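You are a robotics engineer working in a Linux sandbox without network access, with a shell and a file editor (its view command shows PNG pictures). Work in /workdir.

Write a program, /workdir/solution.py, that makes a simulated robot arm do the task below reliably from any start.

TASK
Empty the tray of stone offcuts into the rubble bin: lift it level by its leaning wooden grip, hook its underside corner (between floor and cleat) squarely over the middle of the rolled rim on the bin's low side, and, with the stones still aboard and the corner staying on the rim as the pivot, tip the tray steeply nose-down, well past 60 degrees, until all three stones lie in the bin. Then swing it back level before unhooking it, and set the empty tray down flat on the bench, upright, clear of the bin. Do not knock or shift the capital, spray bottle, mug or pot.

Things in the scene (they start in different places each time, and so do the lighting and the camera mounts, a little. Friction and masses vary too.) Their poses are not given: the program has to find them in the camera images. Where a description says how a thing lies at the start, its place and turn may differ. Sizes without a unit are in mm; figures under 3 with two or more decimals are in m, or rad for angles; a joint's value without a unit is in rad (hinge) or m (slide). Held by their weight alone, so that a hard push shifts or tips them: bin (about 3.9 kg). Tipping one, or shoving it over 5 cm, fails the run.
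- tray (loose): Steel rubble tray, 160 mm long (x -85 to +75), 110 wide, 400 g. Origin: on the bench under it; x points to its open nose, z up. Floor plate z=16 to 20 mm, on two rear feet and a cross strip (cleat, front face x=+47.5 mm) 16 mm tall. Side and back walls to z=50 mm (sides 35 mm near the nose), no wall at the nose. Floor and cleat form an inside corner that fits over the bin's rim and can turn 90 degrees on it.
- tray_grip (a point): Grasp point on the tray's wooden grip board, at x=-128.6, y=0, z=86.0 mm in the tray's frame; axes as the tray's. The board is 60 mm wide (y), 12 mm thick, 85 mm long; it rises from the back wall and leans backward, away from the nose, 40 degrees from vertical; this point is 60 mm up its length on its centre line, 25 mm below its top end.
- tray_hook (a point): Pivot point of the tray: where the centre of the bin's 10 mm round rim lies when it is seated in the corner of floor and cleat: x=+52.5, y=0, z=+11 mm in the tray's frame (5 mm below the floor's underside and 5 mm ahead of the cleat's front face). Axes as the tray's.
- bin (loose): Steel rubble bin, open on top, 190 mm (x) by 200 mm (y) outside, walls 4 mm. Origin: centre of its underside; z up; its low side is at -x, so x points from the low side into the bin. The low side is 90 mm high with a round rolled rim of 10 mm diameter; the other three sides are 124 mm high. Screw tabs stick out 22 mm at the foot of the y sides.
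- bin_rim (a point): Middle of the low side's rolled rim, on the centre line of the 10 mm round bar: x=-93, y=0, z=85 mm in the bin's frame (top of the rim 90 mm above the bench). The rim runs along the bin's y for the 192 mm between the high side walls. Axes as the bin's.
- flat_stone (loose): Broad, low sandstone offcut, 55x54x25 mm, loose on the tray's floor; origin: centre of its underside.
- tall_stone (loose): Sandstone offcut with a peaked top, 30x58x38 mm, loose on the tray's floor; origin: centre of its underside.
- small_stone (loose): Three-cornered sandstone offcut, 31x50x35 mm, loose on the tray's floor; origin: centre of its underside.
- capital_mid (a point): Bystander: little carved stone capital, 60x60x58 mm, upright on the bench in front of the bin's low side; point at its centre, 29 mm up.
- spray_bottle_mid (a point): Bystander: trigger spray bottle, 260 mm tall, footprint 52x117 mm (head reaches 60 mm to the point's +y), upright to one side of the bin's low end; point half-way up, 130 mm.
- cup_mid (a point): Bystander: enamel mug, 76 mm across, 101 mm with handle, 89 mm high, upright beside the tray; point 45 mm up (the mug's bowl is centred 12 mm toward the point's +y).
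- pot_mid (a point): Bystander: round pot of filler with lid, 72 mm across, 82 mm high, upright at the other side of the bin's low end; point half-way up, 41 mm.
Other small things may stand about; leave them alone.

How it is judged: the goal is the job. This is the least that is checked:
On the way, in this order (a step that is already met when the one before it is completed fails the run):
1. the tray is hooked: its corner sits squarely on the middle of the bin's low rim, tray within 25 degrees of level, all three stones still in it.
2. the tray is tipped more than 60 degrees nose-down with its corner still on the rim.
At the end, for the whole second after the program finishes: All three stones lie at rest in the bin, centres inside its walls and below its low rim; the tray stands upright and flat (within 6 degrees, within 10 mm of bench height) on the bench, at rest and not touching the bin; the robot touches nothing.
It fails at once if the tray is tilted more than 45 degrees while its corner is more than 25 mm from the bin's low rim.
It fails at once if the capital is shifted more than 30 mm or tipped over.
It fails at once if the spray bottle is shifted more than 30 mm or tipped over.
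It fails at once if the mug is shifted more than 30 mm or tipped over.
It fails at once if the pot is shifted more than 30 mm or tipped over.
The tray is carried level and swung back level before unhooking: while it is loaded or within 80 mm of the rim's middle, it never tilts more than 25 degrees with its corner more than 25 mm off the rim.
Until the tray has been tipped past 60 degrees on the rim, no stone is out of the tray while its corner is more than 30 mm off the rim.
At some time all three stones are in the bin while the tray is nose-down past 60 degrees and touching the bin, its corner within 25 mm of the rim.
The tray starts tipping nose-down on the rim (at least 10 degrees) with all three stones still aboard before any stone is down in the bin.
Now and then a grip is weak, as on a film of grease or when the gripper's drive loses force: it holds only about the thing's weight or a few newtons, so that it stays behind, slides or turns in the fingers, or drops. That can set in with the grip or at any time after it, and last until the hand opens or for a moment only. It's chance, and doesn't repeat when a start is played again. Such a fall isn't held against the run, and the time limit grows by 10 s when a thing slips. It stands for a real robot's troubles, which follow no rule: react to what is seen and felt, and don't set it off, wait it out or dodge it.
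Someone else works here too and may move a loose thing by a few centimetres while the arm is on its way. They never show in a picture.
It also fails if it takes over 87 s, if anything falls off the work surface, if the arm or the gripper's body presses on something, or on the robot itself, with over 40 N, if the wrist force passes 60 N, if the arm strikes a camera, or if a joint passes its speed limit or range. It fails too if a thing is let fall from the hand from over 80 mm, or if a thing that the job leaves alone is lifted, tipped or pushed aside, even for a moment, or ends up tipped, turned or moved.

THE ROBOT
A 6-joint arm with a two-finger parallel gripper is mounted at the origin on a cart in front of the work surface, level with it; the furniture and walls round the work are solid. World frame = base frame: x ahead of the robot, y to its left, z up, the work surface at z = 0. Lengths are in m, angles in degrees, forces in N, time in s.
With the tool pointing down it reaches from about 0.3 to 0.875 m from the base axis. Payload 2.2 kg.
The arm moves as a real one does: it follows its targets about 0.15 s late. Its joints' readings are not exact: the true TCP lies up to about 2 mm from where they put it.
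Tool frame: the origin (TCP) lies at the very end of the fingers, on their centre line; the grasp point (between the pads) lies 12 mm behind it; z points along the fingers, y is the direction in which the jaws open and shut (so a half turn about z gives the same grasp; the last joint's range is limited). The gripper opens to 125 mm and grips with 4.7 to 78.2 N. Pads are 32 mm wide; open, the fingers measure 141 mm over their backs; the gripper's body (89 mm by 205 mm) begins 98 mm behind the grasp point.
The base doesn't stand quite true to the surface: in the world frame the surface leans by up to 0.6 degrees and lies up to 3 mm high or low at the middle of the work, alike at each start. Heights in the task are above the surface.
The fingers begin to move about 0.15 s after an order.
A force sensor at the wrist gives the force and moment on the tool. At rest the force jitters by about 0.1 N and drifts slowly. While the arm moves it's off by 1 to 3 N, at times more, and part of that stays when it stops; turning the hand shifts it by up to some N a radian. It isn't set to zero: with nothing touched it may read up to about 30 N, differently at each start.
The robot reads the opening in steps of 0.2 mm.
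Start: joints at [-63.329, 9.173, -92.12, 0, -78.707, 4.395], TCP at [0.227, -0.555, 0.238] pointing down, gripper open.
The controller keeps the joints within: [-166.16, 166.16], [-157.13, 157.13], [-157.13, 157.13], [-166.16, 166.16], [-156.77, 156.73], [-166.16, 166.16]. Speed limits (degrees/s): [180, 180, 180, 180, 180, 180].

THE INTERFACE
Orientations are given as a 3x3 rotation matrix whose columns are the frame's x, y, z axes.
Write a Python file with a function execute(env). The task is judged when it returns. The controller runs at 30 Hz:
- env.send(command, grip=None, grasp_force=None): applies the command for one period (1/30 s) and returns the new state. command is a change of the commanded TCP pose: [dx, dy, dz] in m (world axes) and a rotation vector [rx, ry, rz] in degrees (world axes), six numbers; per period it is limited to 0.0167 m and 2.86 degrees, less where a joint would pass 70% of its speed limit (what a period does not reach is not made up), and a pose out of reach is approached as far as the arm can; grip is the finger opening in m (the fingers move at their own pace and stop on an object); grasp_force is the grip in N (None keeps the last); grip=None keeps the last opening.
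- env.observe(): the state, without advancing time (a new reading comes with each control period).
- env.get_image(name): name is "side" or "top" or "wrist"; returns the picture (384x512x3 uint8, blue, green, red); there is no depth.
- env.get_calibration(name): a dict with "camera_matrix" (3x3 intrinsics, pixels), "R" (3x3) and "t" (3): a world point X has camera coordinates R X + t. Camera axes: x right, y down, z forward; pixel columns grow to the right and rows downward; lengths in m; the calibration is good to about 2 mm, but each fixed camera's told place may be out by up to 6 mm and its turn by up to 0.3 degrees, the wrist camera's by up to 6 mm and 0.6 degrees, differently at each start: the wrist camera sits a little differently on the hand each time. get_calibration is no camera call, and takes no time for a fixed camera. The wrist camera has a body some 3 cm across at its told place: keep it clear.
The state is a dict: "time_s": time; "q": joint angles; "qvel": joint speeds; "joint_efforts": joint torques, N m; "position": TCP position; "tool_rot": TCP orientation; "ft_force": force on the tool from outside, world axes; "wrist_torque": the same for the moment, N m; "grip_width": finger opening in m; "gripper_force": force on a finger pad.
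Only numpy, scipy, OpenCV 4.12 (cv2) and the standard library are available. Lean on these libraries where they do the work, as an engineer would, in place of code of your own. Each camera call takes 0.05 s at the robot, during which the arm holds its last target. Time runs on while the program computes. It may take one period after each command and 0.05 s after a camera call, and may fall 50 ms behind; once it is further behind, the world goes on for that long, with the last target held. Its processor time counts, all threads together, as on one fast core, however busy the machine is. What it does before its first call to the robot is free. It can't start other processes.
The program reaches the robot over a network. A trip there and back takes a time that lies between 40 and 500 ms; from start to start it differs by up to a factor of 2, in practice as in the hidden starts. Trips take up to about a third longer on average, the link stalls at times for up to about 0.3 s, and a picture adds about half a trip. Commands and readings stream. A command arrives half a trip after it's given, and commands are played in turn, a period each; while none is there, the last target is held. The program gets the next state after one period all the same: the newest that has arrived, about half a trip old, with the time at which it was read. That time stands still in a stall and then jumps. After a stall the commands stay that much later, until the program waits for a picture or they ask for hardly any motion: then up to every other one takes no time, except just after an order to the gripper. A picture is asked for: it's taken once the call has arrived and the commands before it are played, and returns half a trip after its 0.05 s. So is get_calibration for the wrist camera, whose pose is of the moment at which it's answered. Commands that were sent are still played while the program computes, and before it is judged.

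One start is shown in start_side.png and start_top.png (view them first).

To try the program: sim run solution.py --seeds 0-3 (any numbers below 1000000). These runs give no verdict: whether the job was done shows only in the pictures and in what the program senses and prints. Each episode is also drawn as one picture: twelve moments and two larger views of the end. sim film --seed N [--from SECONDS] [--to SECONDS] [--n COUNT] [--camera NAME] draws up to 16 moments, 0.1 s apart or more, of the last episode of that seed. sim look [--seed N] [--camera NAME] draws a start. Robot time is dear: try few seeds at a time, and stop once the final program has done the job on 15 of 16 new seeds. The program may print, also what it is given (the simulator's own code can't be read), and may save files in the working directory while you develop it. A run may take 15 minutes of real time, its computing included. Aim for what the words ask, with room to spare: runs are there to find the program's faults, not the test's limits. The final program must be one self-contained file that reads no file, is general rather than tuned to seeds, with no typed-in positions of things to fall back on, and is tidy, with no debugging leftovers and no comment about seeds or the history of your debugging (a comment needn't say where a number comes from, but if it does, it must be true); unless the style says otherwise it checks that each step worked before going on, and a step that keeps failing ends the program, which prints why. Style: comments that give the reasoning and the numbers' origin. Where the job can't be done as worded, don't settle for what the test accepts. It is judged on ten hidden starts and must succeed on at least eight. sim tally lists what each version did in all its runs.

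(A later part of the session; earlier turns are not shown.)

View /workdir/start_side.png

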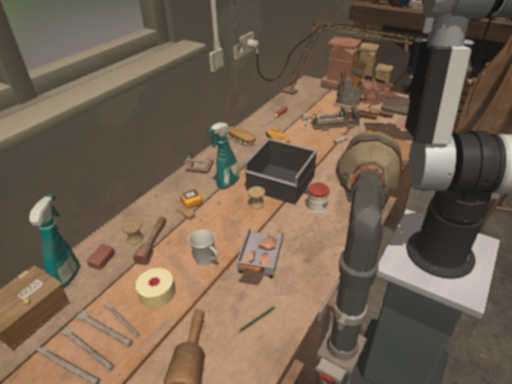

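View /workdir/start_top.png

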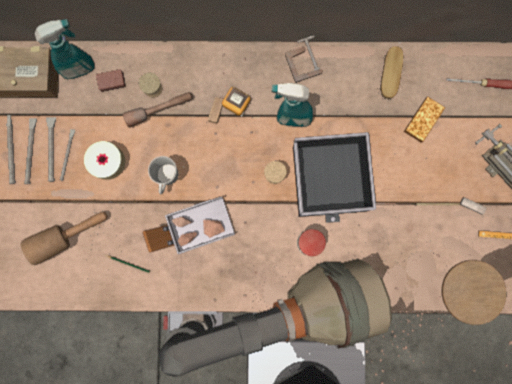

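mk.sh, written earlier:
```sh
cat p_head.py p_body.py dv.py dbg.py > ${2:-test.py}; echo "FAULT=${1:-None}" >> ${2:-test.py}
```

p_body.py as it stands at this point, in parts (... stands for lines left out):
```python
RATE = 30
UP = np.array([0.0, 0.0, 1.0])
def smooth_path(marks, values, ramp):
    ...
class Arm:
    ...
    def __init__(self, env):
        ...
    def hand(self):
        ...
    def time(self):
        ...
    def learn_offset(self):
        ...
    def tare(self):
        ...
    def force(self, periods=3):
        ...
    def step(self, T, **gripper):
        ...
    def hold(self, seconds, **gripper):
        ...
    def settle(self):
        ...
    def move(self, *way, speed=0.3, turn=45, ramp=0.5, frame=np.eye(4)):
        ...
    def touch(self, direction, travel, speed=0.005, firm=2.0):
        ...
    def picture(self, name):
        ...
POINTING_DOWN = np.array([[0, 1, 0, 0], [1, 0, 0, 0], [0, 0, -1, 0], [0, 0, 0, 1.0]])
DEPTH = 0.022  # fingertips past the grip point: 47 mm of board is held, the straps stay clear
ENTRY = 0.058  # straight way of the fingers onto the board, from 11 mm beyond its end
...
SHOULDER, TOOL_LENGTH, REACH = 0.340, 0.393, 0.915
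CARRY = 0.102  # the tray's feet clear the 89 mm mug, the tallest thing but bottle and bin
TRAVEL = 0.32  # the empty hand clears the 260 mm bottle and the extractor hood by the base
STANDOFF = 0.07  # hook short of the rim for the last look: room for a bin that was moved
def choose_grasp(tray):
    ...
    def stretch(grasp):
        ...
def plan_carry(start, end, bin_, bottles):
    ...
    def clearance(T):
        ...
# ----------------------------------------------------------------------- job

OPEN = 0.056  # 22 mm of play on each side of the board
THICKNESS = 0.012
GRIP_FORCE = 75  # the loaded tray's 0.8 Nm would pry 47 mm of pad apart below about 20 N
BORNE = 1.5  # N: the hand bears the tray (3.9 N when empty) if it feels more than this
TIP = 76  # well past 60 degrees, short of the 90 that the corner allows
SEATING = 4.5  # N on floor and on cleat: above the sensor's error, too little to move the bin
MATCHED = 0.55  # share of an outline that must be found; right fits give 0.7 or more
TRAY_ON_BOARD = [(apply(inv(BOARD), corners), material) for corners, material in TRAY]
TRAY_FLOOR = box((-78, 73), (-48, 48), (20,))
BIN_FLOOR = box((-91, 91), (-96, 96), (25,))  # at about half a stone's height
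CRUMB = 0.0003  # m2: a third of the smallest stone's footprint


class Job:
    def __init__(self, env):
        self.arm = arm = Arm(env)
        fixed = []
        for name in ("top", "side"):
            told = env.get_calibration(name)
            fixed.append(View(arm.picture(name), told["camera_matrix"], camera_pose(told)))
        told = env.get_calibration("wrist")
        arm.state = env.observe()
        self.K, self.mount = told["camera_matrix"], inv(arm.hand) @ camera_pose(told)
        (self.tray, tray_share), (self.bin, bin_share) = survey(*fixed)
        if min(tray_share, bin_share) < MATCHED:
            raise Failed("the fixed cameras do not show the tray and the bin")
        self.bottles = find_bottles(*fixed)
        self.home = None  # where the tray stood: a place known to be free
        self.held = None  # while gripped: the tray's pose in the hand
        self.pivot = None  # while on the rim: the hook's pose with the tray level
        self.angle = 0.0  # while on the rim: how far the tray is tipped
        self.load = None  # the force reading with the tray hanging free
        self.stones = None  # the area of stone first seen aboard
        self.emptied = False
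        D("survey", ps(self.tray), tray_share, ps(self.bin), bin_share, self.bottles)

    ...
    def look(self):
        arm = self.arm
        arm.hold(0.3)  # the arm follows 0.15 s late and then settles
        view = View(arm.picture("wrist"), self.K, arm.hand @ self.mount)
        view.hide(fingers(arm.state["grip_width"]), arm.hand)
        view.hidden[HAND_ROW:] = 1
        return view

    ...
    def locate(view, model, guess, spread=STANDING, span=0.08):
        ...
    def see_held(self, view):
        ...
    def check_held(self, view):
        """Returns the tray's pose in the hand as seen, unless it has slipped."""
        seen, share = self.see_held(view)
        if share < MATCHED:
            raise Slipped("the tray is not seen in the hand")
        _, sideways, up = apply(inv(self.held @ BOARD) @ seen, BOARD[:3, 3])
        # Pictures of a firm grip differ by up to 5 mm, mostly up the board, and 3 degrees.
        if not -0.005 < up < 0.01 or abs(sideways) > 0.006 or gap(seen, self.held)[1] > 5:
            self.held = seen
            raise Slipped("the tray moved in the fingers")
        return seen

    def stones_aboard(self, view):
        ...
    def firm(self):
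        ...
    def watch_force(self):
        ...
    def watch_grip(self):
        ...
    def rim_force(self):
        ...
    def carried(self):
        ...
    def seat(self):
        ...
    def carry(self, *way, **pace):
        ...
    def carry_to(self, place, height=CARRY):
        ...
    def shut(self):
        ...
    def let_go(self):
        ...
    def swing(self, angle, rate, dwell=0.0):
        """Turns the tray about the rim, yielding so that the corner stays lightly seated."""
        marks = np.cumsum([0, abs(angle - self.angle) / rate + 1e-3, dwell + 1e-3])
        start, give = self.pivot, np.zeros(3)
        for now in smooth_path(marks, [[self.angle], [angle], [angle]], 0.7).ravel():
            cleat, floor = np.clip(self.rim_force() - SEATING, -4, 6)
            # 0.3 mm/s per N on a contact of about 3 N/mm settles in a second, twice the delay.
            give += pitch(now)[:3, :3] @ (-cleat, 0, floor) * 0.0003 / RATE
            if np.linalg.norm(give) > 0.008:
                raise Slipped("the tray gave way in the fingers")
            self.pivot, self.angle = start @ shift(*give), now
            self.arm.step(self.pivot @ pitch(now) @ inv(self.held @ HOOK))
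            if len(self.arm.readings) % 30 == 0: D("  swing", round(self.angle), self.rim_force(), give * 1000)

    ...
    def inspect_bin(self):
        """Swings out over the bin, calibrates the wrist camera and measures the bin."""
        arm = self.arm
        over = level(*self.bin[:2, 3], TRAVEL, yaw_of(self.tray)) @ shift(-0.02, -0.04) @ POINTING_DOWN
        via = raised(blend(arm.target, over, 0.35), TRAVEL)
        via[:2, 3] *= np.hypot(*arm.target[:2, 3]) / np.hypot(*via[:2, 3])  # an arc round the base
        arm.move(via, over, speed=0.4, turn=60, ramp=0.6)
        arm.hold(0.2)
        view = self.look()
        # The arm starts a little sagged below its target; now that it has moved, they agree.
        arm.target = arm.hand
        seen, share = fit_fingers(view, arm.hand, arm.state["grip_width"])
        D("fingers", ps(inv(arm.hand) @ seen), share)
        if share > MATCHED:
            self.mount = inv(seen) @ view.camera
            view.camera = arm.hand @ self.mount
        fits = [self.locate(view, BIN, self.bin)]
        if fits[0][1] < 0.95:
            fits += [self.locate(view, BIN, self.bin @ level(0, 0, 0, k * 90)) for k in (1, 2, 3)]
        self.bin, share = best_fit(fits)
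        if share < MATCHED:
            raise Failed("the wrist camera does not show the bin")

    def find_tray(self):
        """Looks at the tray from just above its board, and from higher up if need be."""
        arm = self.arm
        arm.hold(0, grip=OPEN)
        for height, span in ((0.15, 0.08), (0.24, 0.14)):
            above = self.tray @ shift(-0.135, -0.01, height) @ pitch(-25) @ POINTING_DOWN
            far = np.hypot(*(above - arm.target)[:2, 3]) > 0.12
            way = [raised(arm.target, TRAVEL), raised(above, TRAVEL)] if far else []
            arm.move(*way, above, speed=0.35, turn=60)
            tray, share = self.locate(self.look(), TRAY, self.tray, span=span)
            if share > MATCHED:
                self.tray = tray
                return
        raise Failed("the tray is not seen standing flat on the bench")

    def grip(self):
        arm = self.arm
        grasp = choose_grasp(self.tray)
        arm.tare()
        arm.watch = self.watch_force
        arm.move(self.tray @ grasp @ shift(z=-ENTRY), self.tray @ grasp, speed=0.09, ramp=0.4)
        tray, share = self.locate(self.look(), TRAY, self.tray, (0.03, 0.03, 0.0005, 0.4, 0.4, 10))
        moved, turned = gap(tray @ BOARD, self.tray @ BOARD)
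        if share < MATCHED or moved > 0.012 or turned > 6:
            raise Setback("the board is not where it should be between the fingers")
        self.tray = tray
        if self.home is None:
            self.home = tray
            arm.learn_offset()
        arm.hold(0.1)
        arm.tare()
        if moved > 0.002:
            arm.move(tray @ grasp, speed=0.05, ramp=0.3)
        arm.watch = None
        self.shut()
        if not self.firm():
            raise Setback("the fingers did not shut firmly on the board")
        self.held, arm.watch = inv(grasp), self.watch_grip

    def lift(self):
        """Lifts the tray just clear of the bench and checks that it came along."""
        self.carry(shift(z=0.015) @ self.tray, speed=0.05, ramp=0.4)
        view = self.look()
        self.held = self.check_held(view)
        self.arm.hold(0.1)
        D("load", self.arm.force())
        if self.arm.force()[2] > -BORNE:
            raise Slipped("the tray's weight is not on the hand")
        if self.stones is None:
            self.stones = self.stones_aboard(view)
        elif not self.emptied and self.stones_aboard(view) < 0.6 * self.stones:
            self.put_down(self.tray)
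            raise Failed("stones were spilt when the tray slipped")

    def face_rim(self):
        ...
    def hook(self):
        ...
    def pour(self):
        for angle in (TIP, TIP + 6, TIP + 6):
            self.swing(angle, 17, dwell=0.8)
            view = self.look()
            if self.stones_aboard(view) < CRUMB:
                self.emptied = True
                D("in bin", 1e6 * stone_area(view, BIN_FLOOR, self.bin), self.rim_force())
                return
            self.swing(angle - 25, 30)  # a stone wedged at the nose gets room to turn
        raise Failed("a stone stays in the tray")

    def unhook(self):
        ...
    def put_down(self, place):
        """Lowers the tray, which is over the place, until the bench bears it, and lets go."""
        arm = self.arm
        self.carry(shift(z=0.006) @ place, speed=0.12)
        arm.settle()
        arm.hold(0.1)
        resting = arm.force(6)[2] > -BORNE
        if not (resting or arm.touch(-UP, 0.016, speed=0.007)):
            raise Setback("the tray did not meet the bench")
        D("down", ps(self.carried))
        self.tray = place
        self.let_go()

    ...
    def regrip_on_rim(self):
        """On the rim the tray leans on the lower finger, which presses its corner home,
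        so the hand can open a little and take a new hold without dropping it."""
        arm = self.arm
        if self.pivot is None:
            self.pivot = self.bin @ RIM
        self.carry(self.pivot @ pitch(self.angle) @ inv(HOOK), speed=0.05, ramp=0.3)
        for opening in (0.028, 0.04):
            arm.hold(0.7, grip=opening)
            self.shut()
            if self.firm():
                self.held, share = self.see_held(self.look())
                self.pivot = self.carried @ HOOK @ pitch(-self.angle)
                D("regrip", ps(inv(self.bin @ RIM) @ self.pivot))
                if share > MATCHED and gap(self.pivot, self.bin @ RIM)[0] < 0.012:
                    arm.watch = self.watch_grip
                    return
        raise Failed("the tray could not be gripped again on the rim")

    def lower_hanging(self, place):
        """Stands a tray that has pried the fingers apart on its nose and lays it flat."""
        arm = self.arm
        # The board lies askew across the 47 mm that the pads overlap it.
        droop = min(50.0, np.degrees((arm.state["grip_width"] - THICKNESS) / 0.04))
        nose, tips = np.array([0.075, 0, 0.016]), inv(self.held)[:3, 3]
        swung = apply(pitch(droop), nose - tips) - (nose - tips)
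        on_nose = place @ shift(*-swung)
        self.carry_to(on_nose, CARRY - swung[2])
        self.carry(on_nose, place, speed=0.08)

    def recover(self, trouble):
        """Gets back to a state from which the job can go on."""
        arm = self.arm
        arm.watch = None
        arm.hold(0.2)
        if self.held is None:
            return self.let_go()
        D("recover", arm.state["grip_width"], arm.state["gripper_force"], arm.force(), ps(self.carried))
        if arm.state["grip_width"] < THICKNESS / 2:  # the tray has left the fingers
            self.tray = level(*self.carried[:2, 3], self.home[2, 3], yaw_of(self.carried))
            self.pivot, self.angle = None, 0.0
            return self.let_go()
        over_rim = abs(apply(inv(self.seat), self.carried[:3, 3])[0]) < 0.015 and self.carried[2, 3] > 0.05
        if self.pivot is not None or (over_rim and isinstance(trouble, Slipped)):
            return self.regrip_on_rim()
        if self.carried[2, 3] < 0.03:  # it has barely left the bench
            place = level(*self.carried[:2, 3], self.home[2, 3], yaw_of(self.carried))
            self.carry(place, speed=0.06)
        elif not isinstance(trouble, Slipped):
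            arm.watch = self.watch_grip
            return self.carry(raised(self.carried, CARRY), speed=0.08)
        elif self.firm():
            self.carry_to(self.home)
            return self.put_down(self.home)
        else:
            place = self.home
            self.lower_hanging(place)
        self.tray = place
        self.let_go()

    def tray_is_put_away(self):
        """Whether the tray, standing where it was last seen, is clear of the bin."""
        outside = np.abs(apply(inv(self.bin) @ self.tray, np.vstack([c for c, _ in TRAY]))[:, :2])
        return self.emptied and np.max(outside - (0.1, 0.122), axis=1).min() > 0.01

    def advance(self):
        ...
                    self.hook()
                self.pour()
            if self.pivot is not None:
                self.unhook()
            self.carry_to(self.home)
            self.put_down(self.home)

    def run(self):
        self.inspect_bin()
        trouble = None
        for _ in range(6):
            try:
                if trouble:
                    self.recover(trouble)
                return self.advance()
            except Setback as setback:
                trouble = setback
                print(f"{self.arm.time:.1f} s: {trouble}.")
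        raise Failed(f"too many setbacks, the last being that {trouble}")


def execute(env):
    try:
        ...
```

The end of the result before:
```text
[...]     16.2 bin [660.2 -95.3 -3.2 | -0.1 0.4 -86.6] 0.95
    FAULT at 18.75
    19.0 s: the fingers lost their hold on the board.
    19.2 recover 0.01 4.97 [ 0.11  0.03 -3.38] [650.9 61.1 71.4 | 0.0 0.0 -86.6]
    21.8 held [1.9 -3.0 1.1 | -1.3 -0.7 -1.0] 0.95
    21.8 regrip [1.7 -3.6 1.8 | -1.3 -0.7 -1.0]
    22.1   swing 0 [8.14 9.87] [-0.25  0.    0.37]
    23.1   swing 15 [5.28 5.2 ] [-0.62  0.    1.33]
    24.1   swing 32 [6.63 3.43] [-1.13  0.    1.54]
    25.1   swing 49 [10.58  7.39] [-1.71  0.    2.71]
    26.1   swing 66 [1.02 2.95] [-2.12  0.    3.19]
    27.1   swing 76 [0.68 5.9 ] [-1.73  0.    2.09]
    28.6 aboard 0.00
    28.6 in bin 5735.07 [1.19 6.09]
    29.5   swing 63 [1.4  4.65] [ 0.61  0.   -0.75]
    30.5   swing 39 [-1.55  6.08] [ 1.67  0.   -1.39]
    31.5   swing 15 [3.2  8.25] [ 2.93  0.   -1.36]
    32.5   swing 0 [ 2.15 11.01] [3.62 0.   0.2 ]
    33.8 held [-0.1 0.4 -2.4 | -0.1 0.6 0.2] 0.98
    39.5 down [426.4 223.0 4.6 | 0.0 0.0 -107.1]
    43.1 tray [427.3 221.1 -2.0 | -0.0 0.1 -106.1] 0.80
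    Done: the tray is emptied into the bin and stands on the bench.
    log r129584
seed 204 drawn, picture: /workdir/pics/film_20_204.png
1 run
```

```bash
cd /workdir; sim film --seed 203 --from 35 --to 44 --n 16 --camera side;  sim film --seed 204 --from 18 --to 35 --n 12 --camera wrist; python3 pl.py r130527 34 46
```

View /workdir/pics/film_19_203.png

View /workdir/m.png

```text
picture: /workdir/pics/part_1_203.png
picture: /workdir/pics/part_2_204.png
```

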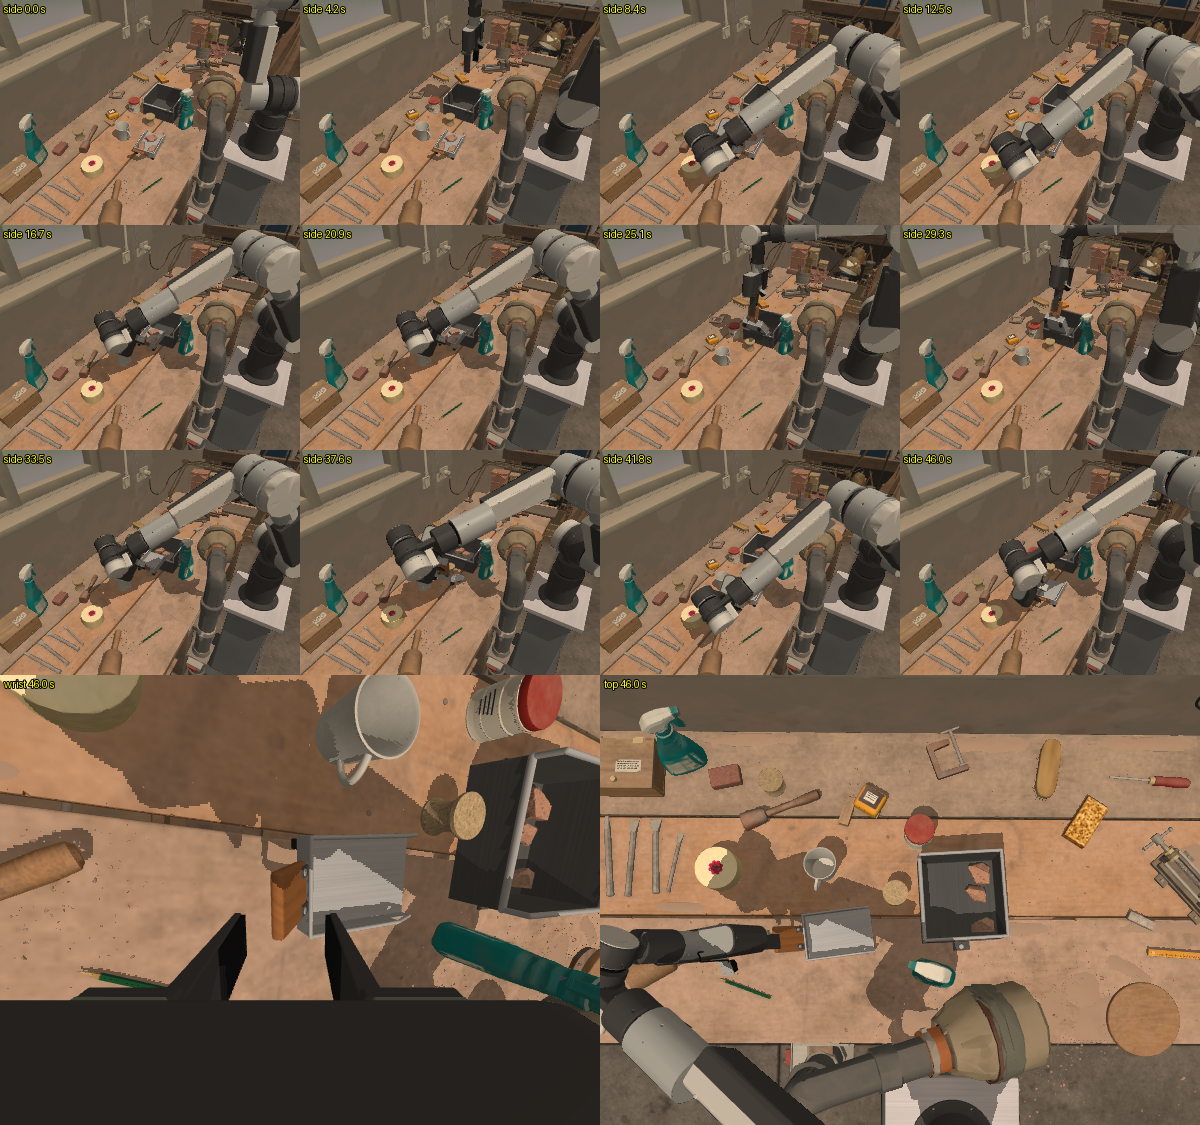

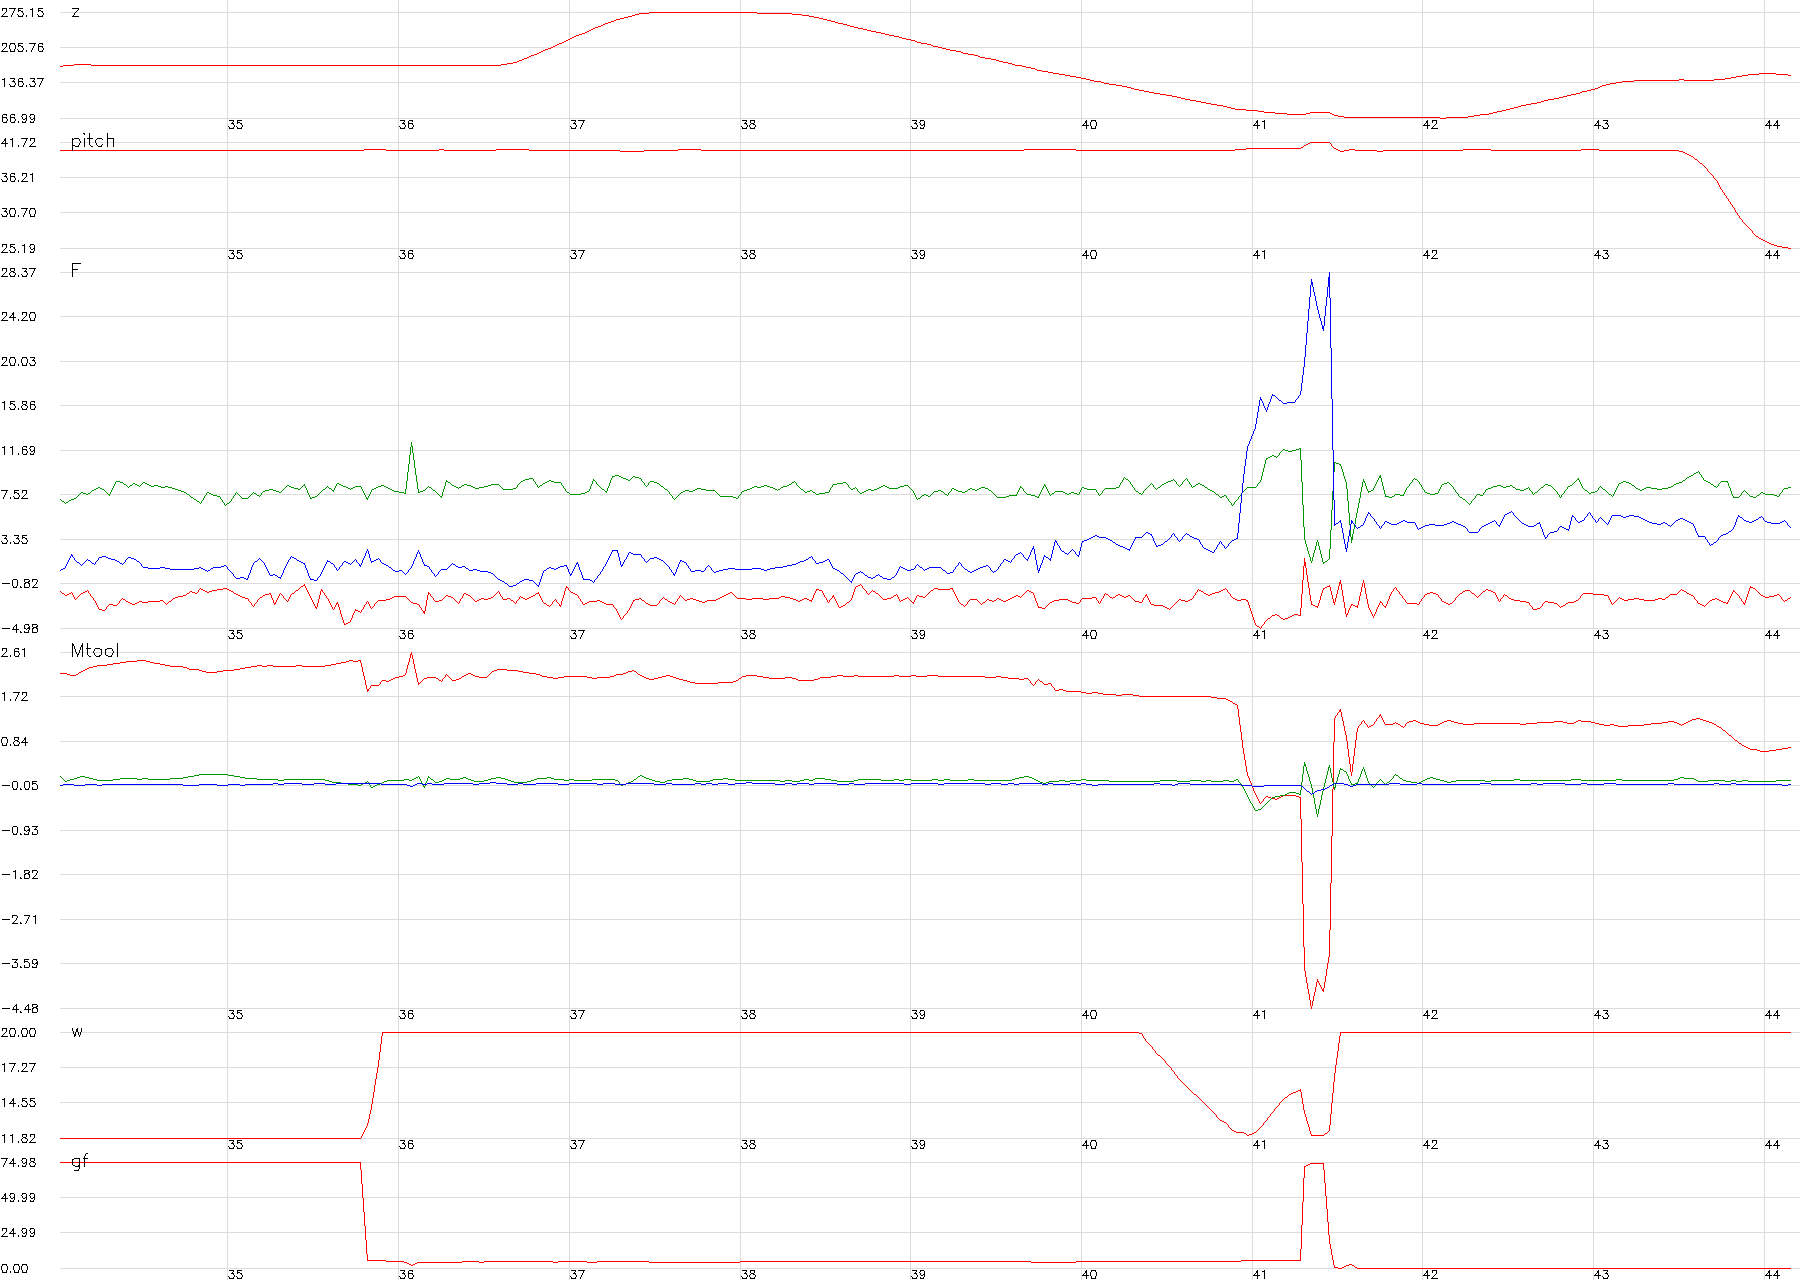

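```bash
cd /workdir; python3 - <<'E'
import pickle,glob,numpy as np
v=[]
for f in glob.glob('d/r*'):
    log,sh=pickle.load(open(f,'rb'))
    v+=[np.abs(s[2]['qvel']).max() for s in sh[2:]]
print(np.percentile(v,[50,90,99,100]))
s=open('p_body.py').read()
def rep(a,b):
    global s
    assert s.count(a)==1,(a,s.count(a))
    s=s.replace(a,b)
rep('''SEATING = 4.5  # N on floor and on cleat: above the sensor's error, too little to move the bin
''','''# N on cleat and floor while turning: above the sensor's error, too little to move the 38 N bin.
# Friction leans the rim's push to the cleat when tipping, to the floor when swinging back.
SEATING_DOWN, SEATING_BACK = (5.5, 2.5), (1.5, 5.5)
''')
rep("        start, give = self.pivot, np.zeros(3)\n","        seating = SEATING_DOWN if angle >= self.angle else SEATING_BACK\n        start, give = self.pivot, np.zeros(3)\n")
rep("self.rim_force() - SEATING,","self.rim_force() - seating,")
rep('''        if share < MATCHED:
            raise Slipped("the tray is not seen in the hand")
''','''        if share < MATCHED:
            return self.held  # the picture tells nothing; the fingers and the weight still do
''')
rep('''        if self.stones is None:
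            self.stones = self.stones_aboard(view)
        elif not self.emptied and self.stones_aboard(view) < 0.6 * self.stones:
            self.put_down(self.tray)
            raise Failed("stones were spilt when the tray slipped")
''','')
rep('''        view = self.look()
        self.held = self.check_held(view)
''','''        self.held = self.check_held(self.look())
''')
rep('''        self.stones = None  # the area of stone first seen aboard
''','''        self.poured = 0.0  # the area of stone seen in the bin
''')
rep('''                D("in bin", 1e6 * stone_area(view, BIN_FLOOR, self.bin), self.rim_force())
''','''                self.poured = stone_area(view, BIN_FLOOR, self.bin)
                D("in bin", 1e6 * self.poured, self.rim_force())
''')
rep('''CRUMB = 0.0003  # m2: a third of the smallest stone's footprint
''','''CRUMB = 0.0003  # m2: a fifth of the smallest stone's 31 x 50 mm
ALL_STONES = 0.004  # m2: three stones in the bin cover 0.005 or more in sample pictures
''')
rep('''        self.carry(shift(z=0.006) @ place, speed=0.12)
        arm.settle()
        arm.hold(0.1)
        resting = arm.force(6)[2] > -BORNE
        if not (resting or arm.touch(-UP, 0.016, speed=0.007)):
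''','''        self.carry(shift(z=0.02) @ place, speed=0.1)
        self.held = self.check_held(self.look())
        self.carry(shift(z=0.007) @ place, speed=0.03, ramp=0.3)
        arm.settle()
        arm.hold(0.1)
        resting = arm.force(6)[2] > -BORNE
        if not (resting or arm.touch(-UP, 0.018, speed=0.007)):
''')
rep('''        self.carry(self.pivot @ pitch(self.angle) @ inv(HOOK), speed=0.05, ramp=0.3)
        for opening in (0.028, 0.04):
            arm.hold(0.7, grip=opening)
            self.shut()
''','''        seated = self.pivot @ pitch(self.angle) @ inv(HOOK)
        self.carry(seated, speed=0.05, ramp=0.3)
        for opening in (0.028, 0.04):
            arm.hold(0.5, grip=opening)
            self.held = inv(self.grasp)  # back to the full depth, should the board have slid
            self.carry(seated, speed=0.04, ramp=0.3)
            self.shut()
''')
rep('''        grasp = choose_grasp(self.tray)
''','''        grasp = self.grasp = choose_grasp(self.tray)
''')
rep('''        self.held = None  # while gripped''','''        self.grasp = None  # the hand's planned pose in the tray's frame
        self.held = None  # while gripped''')
rep('''        self.carry_to(on_nose, CARRY - swung[2])
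        self.carry(on_nose, place, speed=0.08)
''','''        if gap(self.carried, raised(place, CARRY))[0] > 0.05:
            self.carry_to(on_nose, CARRY - swung[2])
        # It may have slid in the fingers as well, so the last part is done by feel.
        self.carry(on_nose, shift(z=0.025) @ place, speed=0.08)
        arm.settle()
        arm.touch(-UP, 0.025, speed=0.012, firm=5)
''')
rep('''        # The board lies askew across the 47 mm that the pads overlap it.
''','''        # The board lies askew between the pads, which overlap it by some 40 mm.
''')
rep('''        arm.hold(0.2)
        if self.held is None:
            return self.let_go()
''','''        arm.hold(0.2)
        push = arm.force()
        if np.linalg.norm(push) > 15:
            arm.move(shift(*0.008 * push / np.linalg.norm(push)) @ arm.hand, speed=0.05, ramp=0.2)
        if self.held is None:
            return self.let_go()
''')
a=s.index("    def tray_is_put_away");b=s.index("    def run(self)")
s=s[:a]+'''    # ---- the whole job

    def clear_of_bin(self, tray):
        """Whether a standing tray keeps 10 mm from the bin and its tabs."""
        footprints = (apply(tray, box((-145, 75), (-55, 55), (0,))),
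                      apply(self.bin, box((-108, 105), (-132, 132), (0,))))
        hulls = (cv2.convexHull(np.float32(1000 * corners[:, :2])) for corners in footprints)
        return cv2.intersectConvexConvex(*hulls)[0] == 0

    def advance(self):
        """Does the job from wherever it stands; returns once it is seen to be done."""
        for _ in range(3):
            if self.held is None:
                self.find_tray()
                if self.emptied and self.clear_of_bin(self.tray):
                    return
                self.grip()
                self.lift()
            if not self.emptied:
                if self.pivot is None:
                    self.face_rim()
                    self.hook()
                self.pour()
            if self.pivot is not None:
                self.unhook()
            while not self.clear_of_bin(self.home):
                self.home = shift(*-0.01 * self.bin[:3, 0]) @ self.home
            self.carry_to(self.home)
            self.put_down(self.home)
        raise Failed("the tray keeps ending up too near the bin")

'''+s[b:]
rep('''                return self.advance()
''','''                self.advance()
                break
''')
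rep('''        raise Failed(f"too many setbacks, the last being that {trouble}")
''','''        else:
            raise Failed(f"too many setbacks, the last being that {trouble}")
        if self.poured < ALL_STONES:
            raise Failed("the tray is empty, but not all the stones are seen in the bin")
''')
rep('''            tray, share = self.locate(self.look(), TRAY, self.tray, span=span)
''','''            tray, share = self.locate(self.look(), TRAY, self.tray, span=span)
            if gap(arm.hand, arm.target)[0] > 0.004:  # the controller cut the long move short
                arm.target = arm.hand
''')
rep('''        arm.hold(0.3)  # the arm follows 0.15 s late and then settles
        view = View(arm.picture("wrist"), self.K, arm.hand @ self.mount)
''','''        # The picture is placed by the reading that comes with it, so the arm must be at rest.
        for _ in range(3):
            arm.hold(0.3)
            image = arm.picture("wrist")
            if np.abs(arm.state["qvel"]).max() < 3:
                break
        view = View(image, self.K, arm.hand @ self.mount)
''')
open('p_body.py','w').write(s)
E
sh mk.sh; sh mk.sh "('face_rim',1.5,0.1,5)" f1.py; sh mk.sh "('unhook',1.5,99,5)" f2.py
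sim run f1.py --seeds 205 > o1.txt & sim run f2.py --seeds 206 > o2.txt & sim run test.py --seeds 300-303 >o3.txt; wait; cat o[123].txt | grep -v -e via -e fingers\ \\[ -e survey
```

```text
[0.16646093 0.32478488 0.65326423 0.99225152]
seed 205: ran (73.53 s, 0.97 s of it while the program computed)
  peaks (forces smoothed over 0.04 s; joint_speed as a share of its limit): {'wrist_N': 18.5, 'joint_speed': 0.9}
  printed:
    4.7 bin [660.0 -104.7 -1.7 | 0.2 -0.1 -88.4] 1.00
    7.9 tray [411.3 192.0 -0.4 | -0.0 0.1 -102.8] 0.82
    10.3 tray [410.3 191.8 -0.4 | 0.0 0.2 -102.6] 0.92
    12.7 held [-1.5 -1.2 0.7 | -0.2 0.3 -0.1] 0.94
    12.9 load [ 0.11 -0.08 -6.72]
    FAULT at 14.375
    14.7 s: the fingers lost their hold on the board.
    14.9 recover 0.01 74.95 [-0.46 -2.09 -2.66] [547.7 201.7 102.0 | -0.0 0.0 -94.9]
    18.5 held [-0.4 -1.1 1.0 | 0.5 0.0 0.2] 0.91
    20.9 down [410.3 191.8 3.0 | 0.0 0.0 -102.6]
    24.5 tray [410.7 188.8 -1.0 | -0.0 0.2 -102.5] 0.83
    26.9 tray [409.7 188.8 -1.0 | -0.0 0.2 -102.5] 0.88
    29.3 held [-2.3 -1.1 1.6 | -0.1 0.3 -0.2] 0.92
    29.4 load [ 0.1   0.05 -6.5 ]
    33.2 held [-2.1 0.4 3.1 | 0.5 -0.1 0.2] 0.92
    33.3 bin [659.5 -106.6 -1.2 | 0.1 0.1 -88.4] 0.97
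    39.5 hooked [-0.07  0.   13.99] [ 4.28  1.03 13.59]
    39.5 s: the tray stopped short of its seat on the rim.
    39.7 recover 0.01 75.00 [1.16 6.85 7.65] [655.9 40.9 86.3 | -0.0 0.0 -88.4]
    42.2 held [-1.7 0.3 2.3 | 0.3 0.0 0.1] 0.92
    42.3 bin [659.5 -105.9 -1.2 | 0.1 0.1 -88.4] 0.97
    48.2 hooked [-1.08  0.    0.79] [ 0.22 -0.2  -6.64]
    48.5   swing 0 [8.04 6.49] [-0.09  0.    0.25]
    49.5   swing 15 [-0.08  0.43] [0.26 0.   0.54]
    50.5   swing 32 [3.4  0.75] [ 1.08  0.   -0.46]
    51.5   swing 49 [12.09  3.39] [ 0.76  0.   -0.09]
    52.5   swing 66 [ 4.83 -0.77] [-0.06  0.    0.31]
    53.5   swing 76 [2.14 0.33] [-0.83  0.   -0.38]
    55.0 aboard 0.00
    55.0 in bin 4986.73 [3.46 1.19]
    55.9   swing 63 [9.13 4.01] [-0.97  0.    1.03]
    56.9   swing 39 [0.7  4.61] [-1.7   0.    1.51]
    57.9   swing 15 [0.34 8.03] [-1.47  0.    1.24]
    58.9   swing 0 [-0.16  7.31] [-0.94  0.    1.79]
    60.3 held [-0.6 -0.6 0.7 | -0.2 0.1 -0.3] 0.93
    65.9 held [-0.5 -0.5 0.5 | -0.0 0.1 -0.2] 0.98
    68.4 down [410.3 191.8 2.0 | -0.0 0.0 -102.6]
    72.0 tray [410.9 189.8 -0.7 | -0.0 0.0 -102.5] 0.82
    Done: the tray is emptied into the bin and stands on the bench.
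    log r154107
seed 205 drawn, picture: /workdir/pics/film_22_205.png
1 run
seed 206: ran (50.84 s, 0.57 s of it while the program computed)
  peaks (forces smoothed over 0.04 s; joint_speed as a share of its limit): {'wrist_N': 15.26, 'joint_speed': 0.33}
  printed:
    5.1 bin [539.8 11.7 -1.3 | 0.0 0.1 -82.5] 1.00
    8.2 tray [497.7 310.9 -0.2 | -0.0 0.1 -53.5] 0.83
    10.7 tray [497.0 310.7 -0.2 | -0.0 0.2 -53.7] 0.91
    13.3 held [-1.4 1.3 0.1 | 0.3 0.5 0.5] 0.94
    13.5 load [ 0.07  0.19 -6.39]
    16.4 held [-1.7 -1.0 2.9 | -0.7 -0.3 -0.6] 0.92
    16.5 bin [541.1 10.8 -0.9 | -0.0 0.4 -82.6] 0.99
    22.8 hooked [-0.57 -0.    0.63] [ 0.03  0.17 -6.3 ]
    23.5   swing 6 [4.89 5.31] [-0.5   0.    1.04]
    24.5   swing 23 [0.66 0.12] [0.42 0.   0.42]
    25.5   swing 40 [5.8  0.95] [ 0.78  0.   -0.59]
    26.5   swing 57 [ 6.02 -0.89] [ 0.05  0.   -0.81]
    27.5   swing 74 [ 7.49 -1.71] [-1.07  0.   -0.57]
    28.5   swing 76 [10.04  0.62] [-2.14  0.    0.42]
    29.7 aboard 0.00
    29.7 in bin 6112.19 [7.44 1.31]
    30.1   swing 74 [0.18 0.28] [-0.5   0.    0.03]
    31.1   swing 51 [0.57 3.11] [-1.23  0.   -0.87]
    FAULT at 31.1583
    31.5 s: the fingers lost their hold on the board.
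    31.8 recover 0.01 4.99 [-0.01 -0.96 -2.89] [520.9 154.9 109.2 | -0.0 40.0 -82.5]
    34.6 held [1.7 -1.4 0.7 | -0.9 -0.5 -0.8] 0.94
    34.6 regrip [-2.2 -1.9 0.0 | -1.2 -0.5 0.0]
    35.6   swing 25 [8.31 8.88] [-0.7   0.    2.11]
    36.6   swing 2 [3.19 8.04] [-1.65  0.    3.31]
    38.4 held [0.1 -0.0 -1.5 | 0.0 0.3 0.3] 0.95
    43.3 held [-0.8 0.9 -1.0 | 0.6 0.5 0.7] 0.97
    45.7 down [497.0 310.7 4.3 | 0.0 0.0 -53.7]
    49.3 tray [500.0 307.2 -0.8 | -0.0 0.2 -53.5] 0.85
    Done: the tray is emptied into the bin and stands on the bench.
    log r115439
seed 206 drawn, picture: /workdir/pics/film_25_206.png
1 run
seed 300: ran (46.0 s, 0.55 s of it while the program computed)
  peaks (forces smoothed over 0.04 s; joint_speed as a share of its limit): {'wrist_N': 11.66, 'joint_speed': 0.3}
  printed:
    4.5 bin [577.4 -87.1 -1.2 | 0.0 -0.1 -85.8] 0.99
    7.8 tray [530.0 281.4 0.3 | -0.0 0.1 -71.7] 0.86
    10.2 tray [529.0 282.3 0.4 | 0.0 -0.0 -71.7] 0.93
    12.6 held [-1.9 -0.5 2.2 | -0.0 0.1 0.1] 0.97
    12.7 load [-0.21  0.02 -5.39]
    15.7 held [-1.6 0.5 2.7 | -0.1 -0.2 0.0] 0.95
    15.7 bin [576.8 -88.2 0.8 | -0.0 0.1 -85.7] 0.91
    21.6 hooked [-1.64  0.    0.75] [-0.06  0.14 -5.56]
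    21.8   swing 0 [8.52 7.08] [-0.13  0.    0.28]
    22.8   swing 15 [-0.64  0.32] [0.2  0.   0.63]
    23.8   swing 32 [1.48 0.21] [ 0.98  0.   -0.54]
    24.8   swing 49 [7.78 0.  ] [ 0.89  0.   -1.25]
    25.8   swing 66 [ 5.14 -1.74] [-0.04  0.   -1.72]
    26.8   swing 76 [10.44  0.13] [-1.02  0.   -1.23]
    28.4 aboard 0.00
    28.4 in bin 6255.78 [ 3.11 -1.03]
    29.3   swing 63 [0.74 0.46] [-0.96  0.   -0.53]
    30.3   swing 39 [-0.33  4.34] [-1.35  0.   -1.28]
    31.3   swing 15 [-0.02  6.04] [-1.17  0.   -1.6 ]
    32.3   swing 0 [0.09 6.84] [-0.59  0.   -1.46]
    33.6 held [-1.0 -0.1 1.8 | -0.2 -0.1 -0.3] 0.89
    38.5 held [-0.7 0.1 1.1 | 0.2 0.1 -0.0] 1.00
    41.0 down [529.0 282.3 3.3 | -0.0 0.0 -71.7]
    44.6 tray [530.0 279.4 0.5 | 0.0 0.2 -71.6] 0.89
    Done: the tray is emptied into the bin and stands on the bench.
    log r146541
seed 301: ran (47.63 s, 0.57 s of it while the program computed)
  peaks (forces smoothed over 0.04 s; joint_speed as a share of its limit): {'wrist_N': 10.49, 'joint_speed': 0.28}
  printed:
    4.7 bin [589.6 -61.6 -0.8 | 0.1 0.1 -85.0] 1.00
    7.9 tray [492.5 280.1 -0.4 | -0.0 0.1 -90.0] 0.84
    10.4 tray [491.6 279.3 -0.5 | 0.1 0.5 -89.9] 0.95
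    12.9 held [-1.0 -1.1 -0.3 | 0.2 0.4 0.0] 0.97
    13.0 load [ 0.2   0.12 -5.25]
    15.9 held [-1.7 0.5 2.6 | 0.2 -0.0 0.1] 0.95
    16.0 bin [590.0 -64.2 -2.6 | 0.1 0.5 -84.9] 0.98
    23.1 hooked [ 1.59  0.   -2.16] [ 0.28 -0.28 -4.96]
    23.9   swing 8 [1.97 1.64] [-0.25  0.    0.91]
    24.9   swing 25 [ 2.83 -0.28] [0.69 0.   0.05]
    25.9   swing 42 [ 6.49 -0.25] [ 0.28  0.   -0.3 ]
    26.9   swing 59 [ 6.75 -1.09] [-0.93  0.   -0.07]
    27.9   swing 75 [10.39 -0.33] [-2.17  0.    0.14]
    28.9   swing 76 [ 8.54 -1.84] [-3.6   0.    1.19]
    29.9 aboard 0.00
    29.9 in bin 5770.73 [ 3.44 -1.65]
    30.4   swing 72 [ 0.   -0.48] [-0.58  0.   -0.29]
    31.4   swing 48 [0.52 3.13] [-1.31  0.   -1.24]
    32.4   swing 24 [-0.01  4.62] [-1.25  0.   -1.97]
    33.4   swing 1 [-0.83  6.14] [-0.86  0.   -2.02]
    35.1 held [-1.0 0.3 1.1 | 0.2 0.2 0.1] 0.94
    40.0 held [-0.7 0.0 0.5 | 0.1 0.2 -0.1] 0.98
    42.6 down [491.6 279.3 1.7 | -0.0 0.0 -89.9]
    46.1 tray [491.8 279.6 -1.1 | -0.0 0.1 -90.2] 0.85
    Done: the tray is emptied into the bin and stands on the bench.
    log r156861
seed 302: ran (51.1 s, 0.6 s of it while the program computed)
  peaks (forces smoothed over 0.04 s; joint_speed as a share of its limit): {'wrist_N': 17.14, 'joint_speed': 0.34}
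  printed:
    4.9 bin [581.8 -71.6 -1.8 | 0.1 -0.0 -73.7] 1.00
    8.0 tray [449.3 187.0 -0.5 | 0.1 0.3 -61.8] 0.90
    10.3 tray [449.3 187.9 -0.5 | 0.0 0.2 -62.0] 0.89
    12.7 held [-1.8 0.9 1.7 | 0.2 0.2 -0.2] 0.94
    12.9 load [-0.12  0.11 -5.39]
    15.4 held [-0.6 -1.6 1.3 | -1.2 -0.2 -1.2] 0.89
    15.4 bin [582.4 -74.1 -0.5 | -0.0 0.0 -73.5] 0.96
    21.3 hooked [-0.91  0.    1.08] [-0.01  0.02 -5.36]
    22.0   swing 6 [7.74 6.96] [-0.57  0.    0.97]
    23.0   swing 23 [ 0.95 -0.58] [0.11 0.   0.6 ]
    24.0   swing 40 [4.86 1.36] [ 0.52  0.   -0.32]
    25.0   swing 57 [ 3.67 -0.18] [ 0.18  0.   -0.83]
    26.0   swing 73 [ 7.81 -0.4 ] [-0.5   0.   -1.48]
    27.0   swing 76 [11.31 -0.07] [-1.59  0.   -0.27]
    28.1 aboard 0.00
    28.1 in bin 6286.70 [ 5.01 -0.96]
    28.5   swing 75 [ 0.53 -0.44] [-0.42  0.   -0.12]
    29.5   swing 52 [-0.04  2.52] [-1.18  0.   -0.95]
    30.5   swing 28 [-0.71  4.03] [-1.21  0.   -1.66]
    31.5   swing 4 [-0.31  5.34] [-0.8   0.   -2.29]
    33.4 held [4.2 -3.0 -3.5 | -2.3 -0.6 -1.4] 0.81
    33.4 s: the tray moved in the fingers.
    33.6 recover 0.01 74.99 [ 0.06  0.04 -3.39] [537.4 69.3 75.5 | -2.3 -0.6 -75.1]
    36.6 held [5.2 -0.1 -1.6 | -1.7 -1.2 -1.2] 0.86
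    36.6 regrip [1.6 -0.9 -1.6 | -1.7 -1.2 -1.2]
    38.7 held [-0.1 -0.2 -1.3 | -0.5 0.2 -0.2] 0.83
    43.2 held [-2.9 2.3 1.4 | 1.6 0.5 1.1] 0.96
    46.1 down [449.3 187.9 0.8 | 0.0 0.0 -62.0]
    49.6 tray [450.4 187.3 -0.7 | 0.0 0.2 -61.8] 0.88
    Done: the tray is emptied into the bin and stands on the bench.
    log r117729
seed 303: ran (44.6 s, 0.52 s of it while the program computed)
  peaks (forces smoothed over 0.04 s; joint_speed as a share of its limit): {'wrist_N': 10.17, 'joint_speed': 0.32}
  printed:
    4.2 bin [550.7 -99.5 -2.2 | 0.1 -0.1 -85.1] 1.00
    7.2 tray [518.7 215.9 -0.7 | -0.1 0.2 -71.6] 0.86
    9.4 tray [518.1 215.5 -0.7 | 0.0 0.2 -71.3] 0.92
    11.7 held [-0.3 -0.7 -0.3 | 0.0 0.3 0.2] 0.97
    11.8 load [-0.09  0.14 -6.01]
    14.3 held [-1.4 -0.7 1.7 | -0.7 -0.1 -0.6] 0.95
    14.4 bin [551.0 -103.6 -2.0 | 0.1 0.1 -84.7] 0.97
    20.8 hooked [ 1.35  0.   -0.76] [ 0.01  0.17 -6.13]
    21.0   swing 0 [7.54 6.51] [-0.07  0.    0.22]
    22.0   swing 14 [ 0.55 -0.08] [0.3  0.   0.45]
    23.0   swing 31 [6.14 0.01] [ 0.61  0.   -0.45]
    24.0   swing 48 [9.06 0.14] [-0.45  0.   -0.44]
    25.0   swing 65 [ 6.72 -1.57] [-1.65  0.   -0.73]
    26.0   swing 76 [ 9.89 -0.86] [-2.76  0.   -0.22]
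    27.5 aboard 0.00
    27.5 in bin 5391.14 [ 2.45 -0.18]
    28.4   swing 64 [0.3  1.06] [-0.9   0.   -0.57]
    29.4   swing 40 [-0.09  3.44] [-1.37  0.   -1.45]
    30.4   swing 16 [2.19 7.65] [-1.13  0.   -1.97]
    31.4   swing 0 [-0.47  7.  ] [-0.4   0.   -1.74]
    32.6 held [-2.1 1.2 1.9 | 0.5 0.2 0.3] 0.91
    37.1 held [-0.5 0.4 0.8 | -0.0 0.1 0.1] 0.99
    39.7 down [518.1 215.5 0.5 | -0.0 0.0 -71.3]
    43.1 tray [519.3 216.2 -1.0 | -0.0 0.1 -71.5] 0.84
    Done: the tray is emptied into the bin and stands on the bench.
    log r137042
seed 300 drawn, picture: /workdir/pics/film_27_300.png
seed 301 drawn, picture: /workdir/pics/film_27_301.png
seed 302 drawn, picture: /workdir/pics/film_27_302.png
seed 303 drawn, picture: /workdir/pics/film_27_303.png
4 run
```

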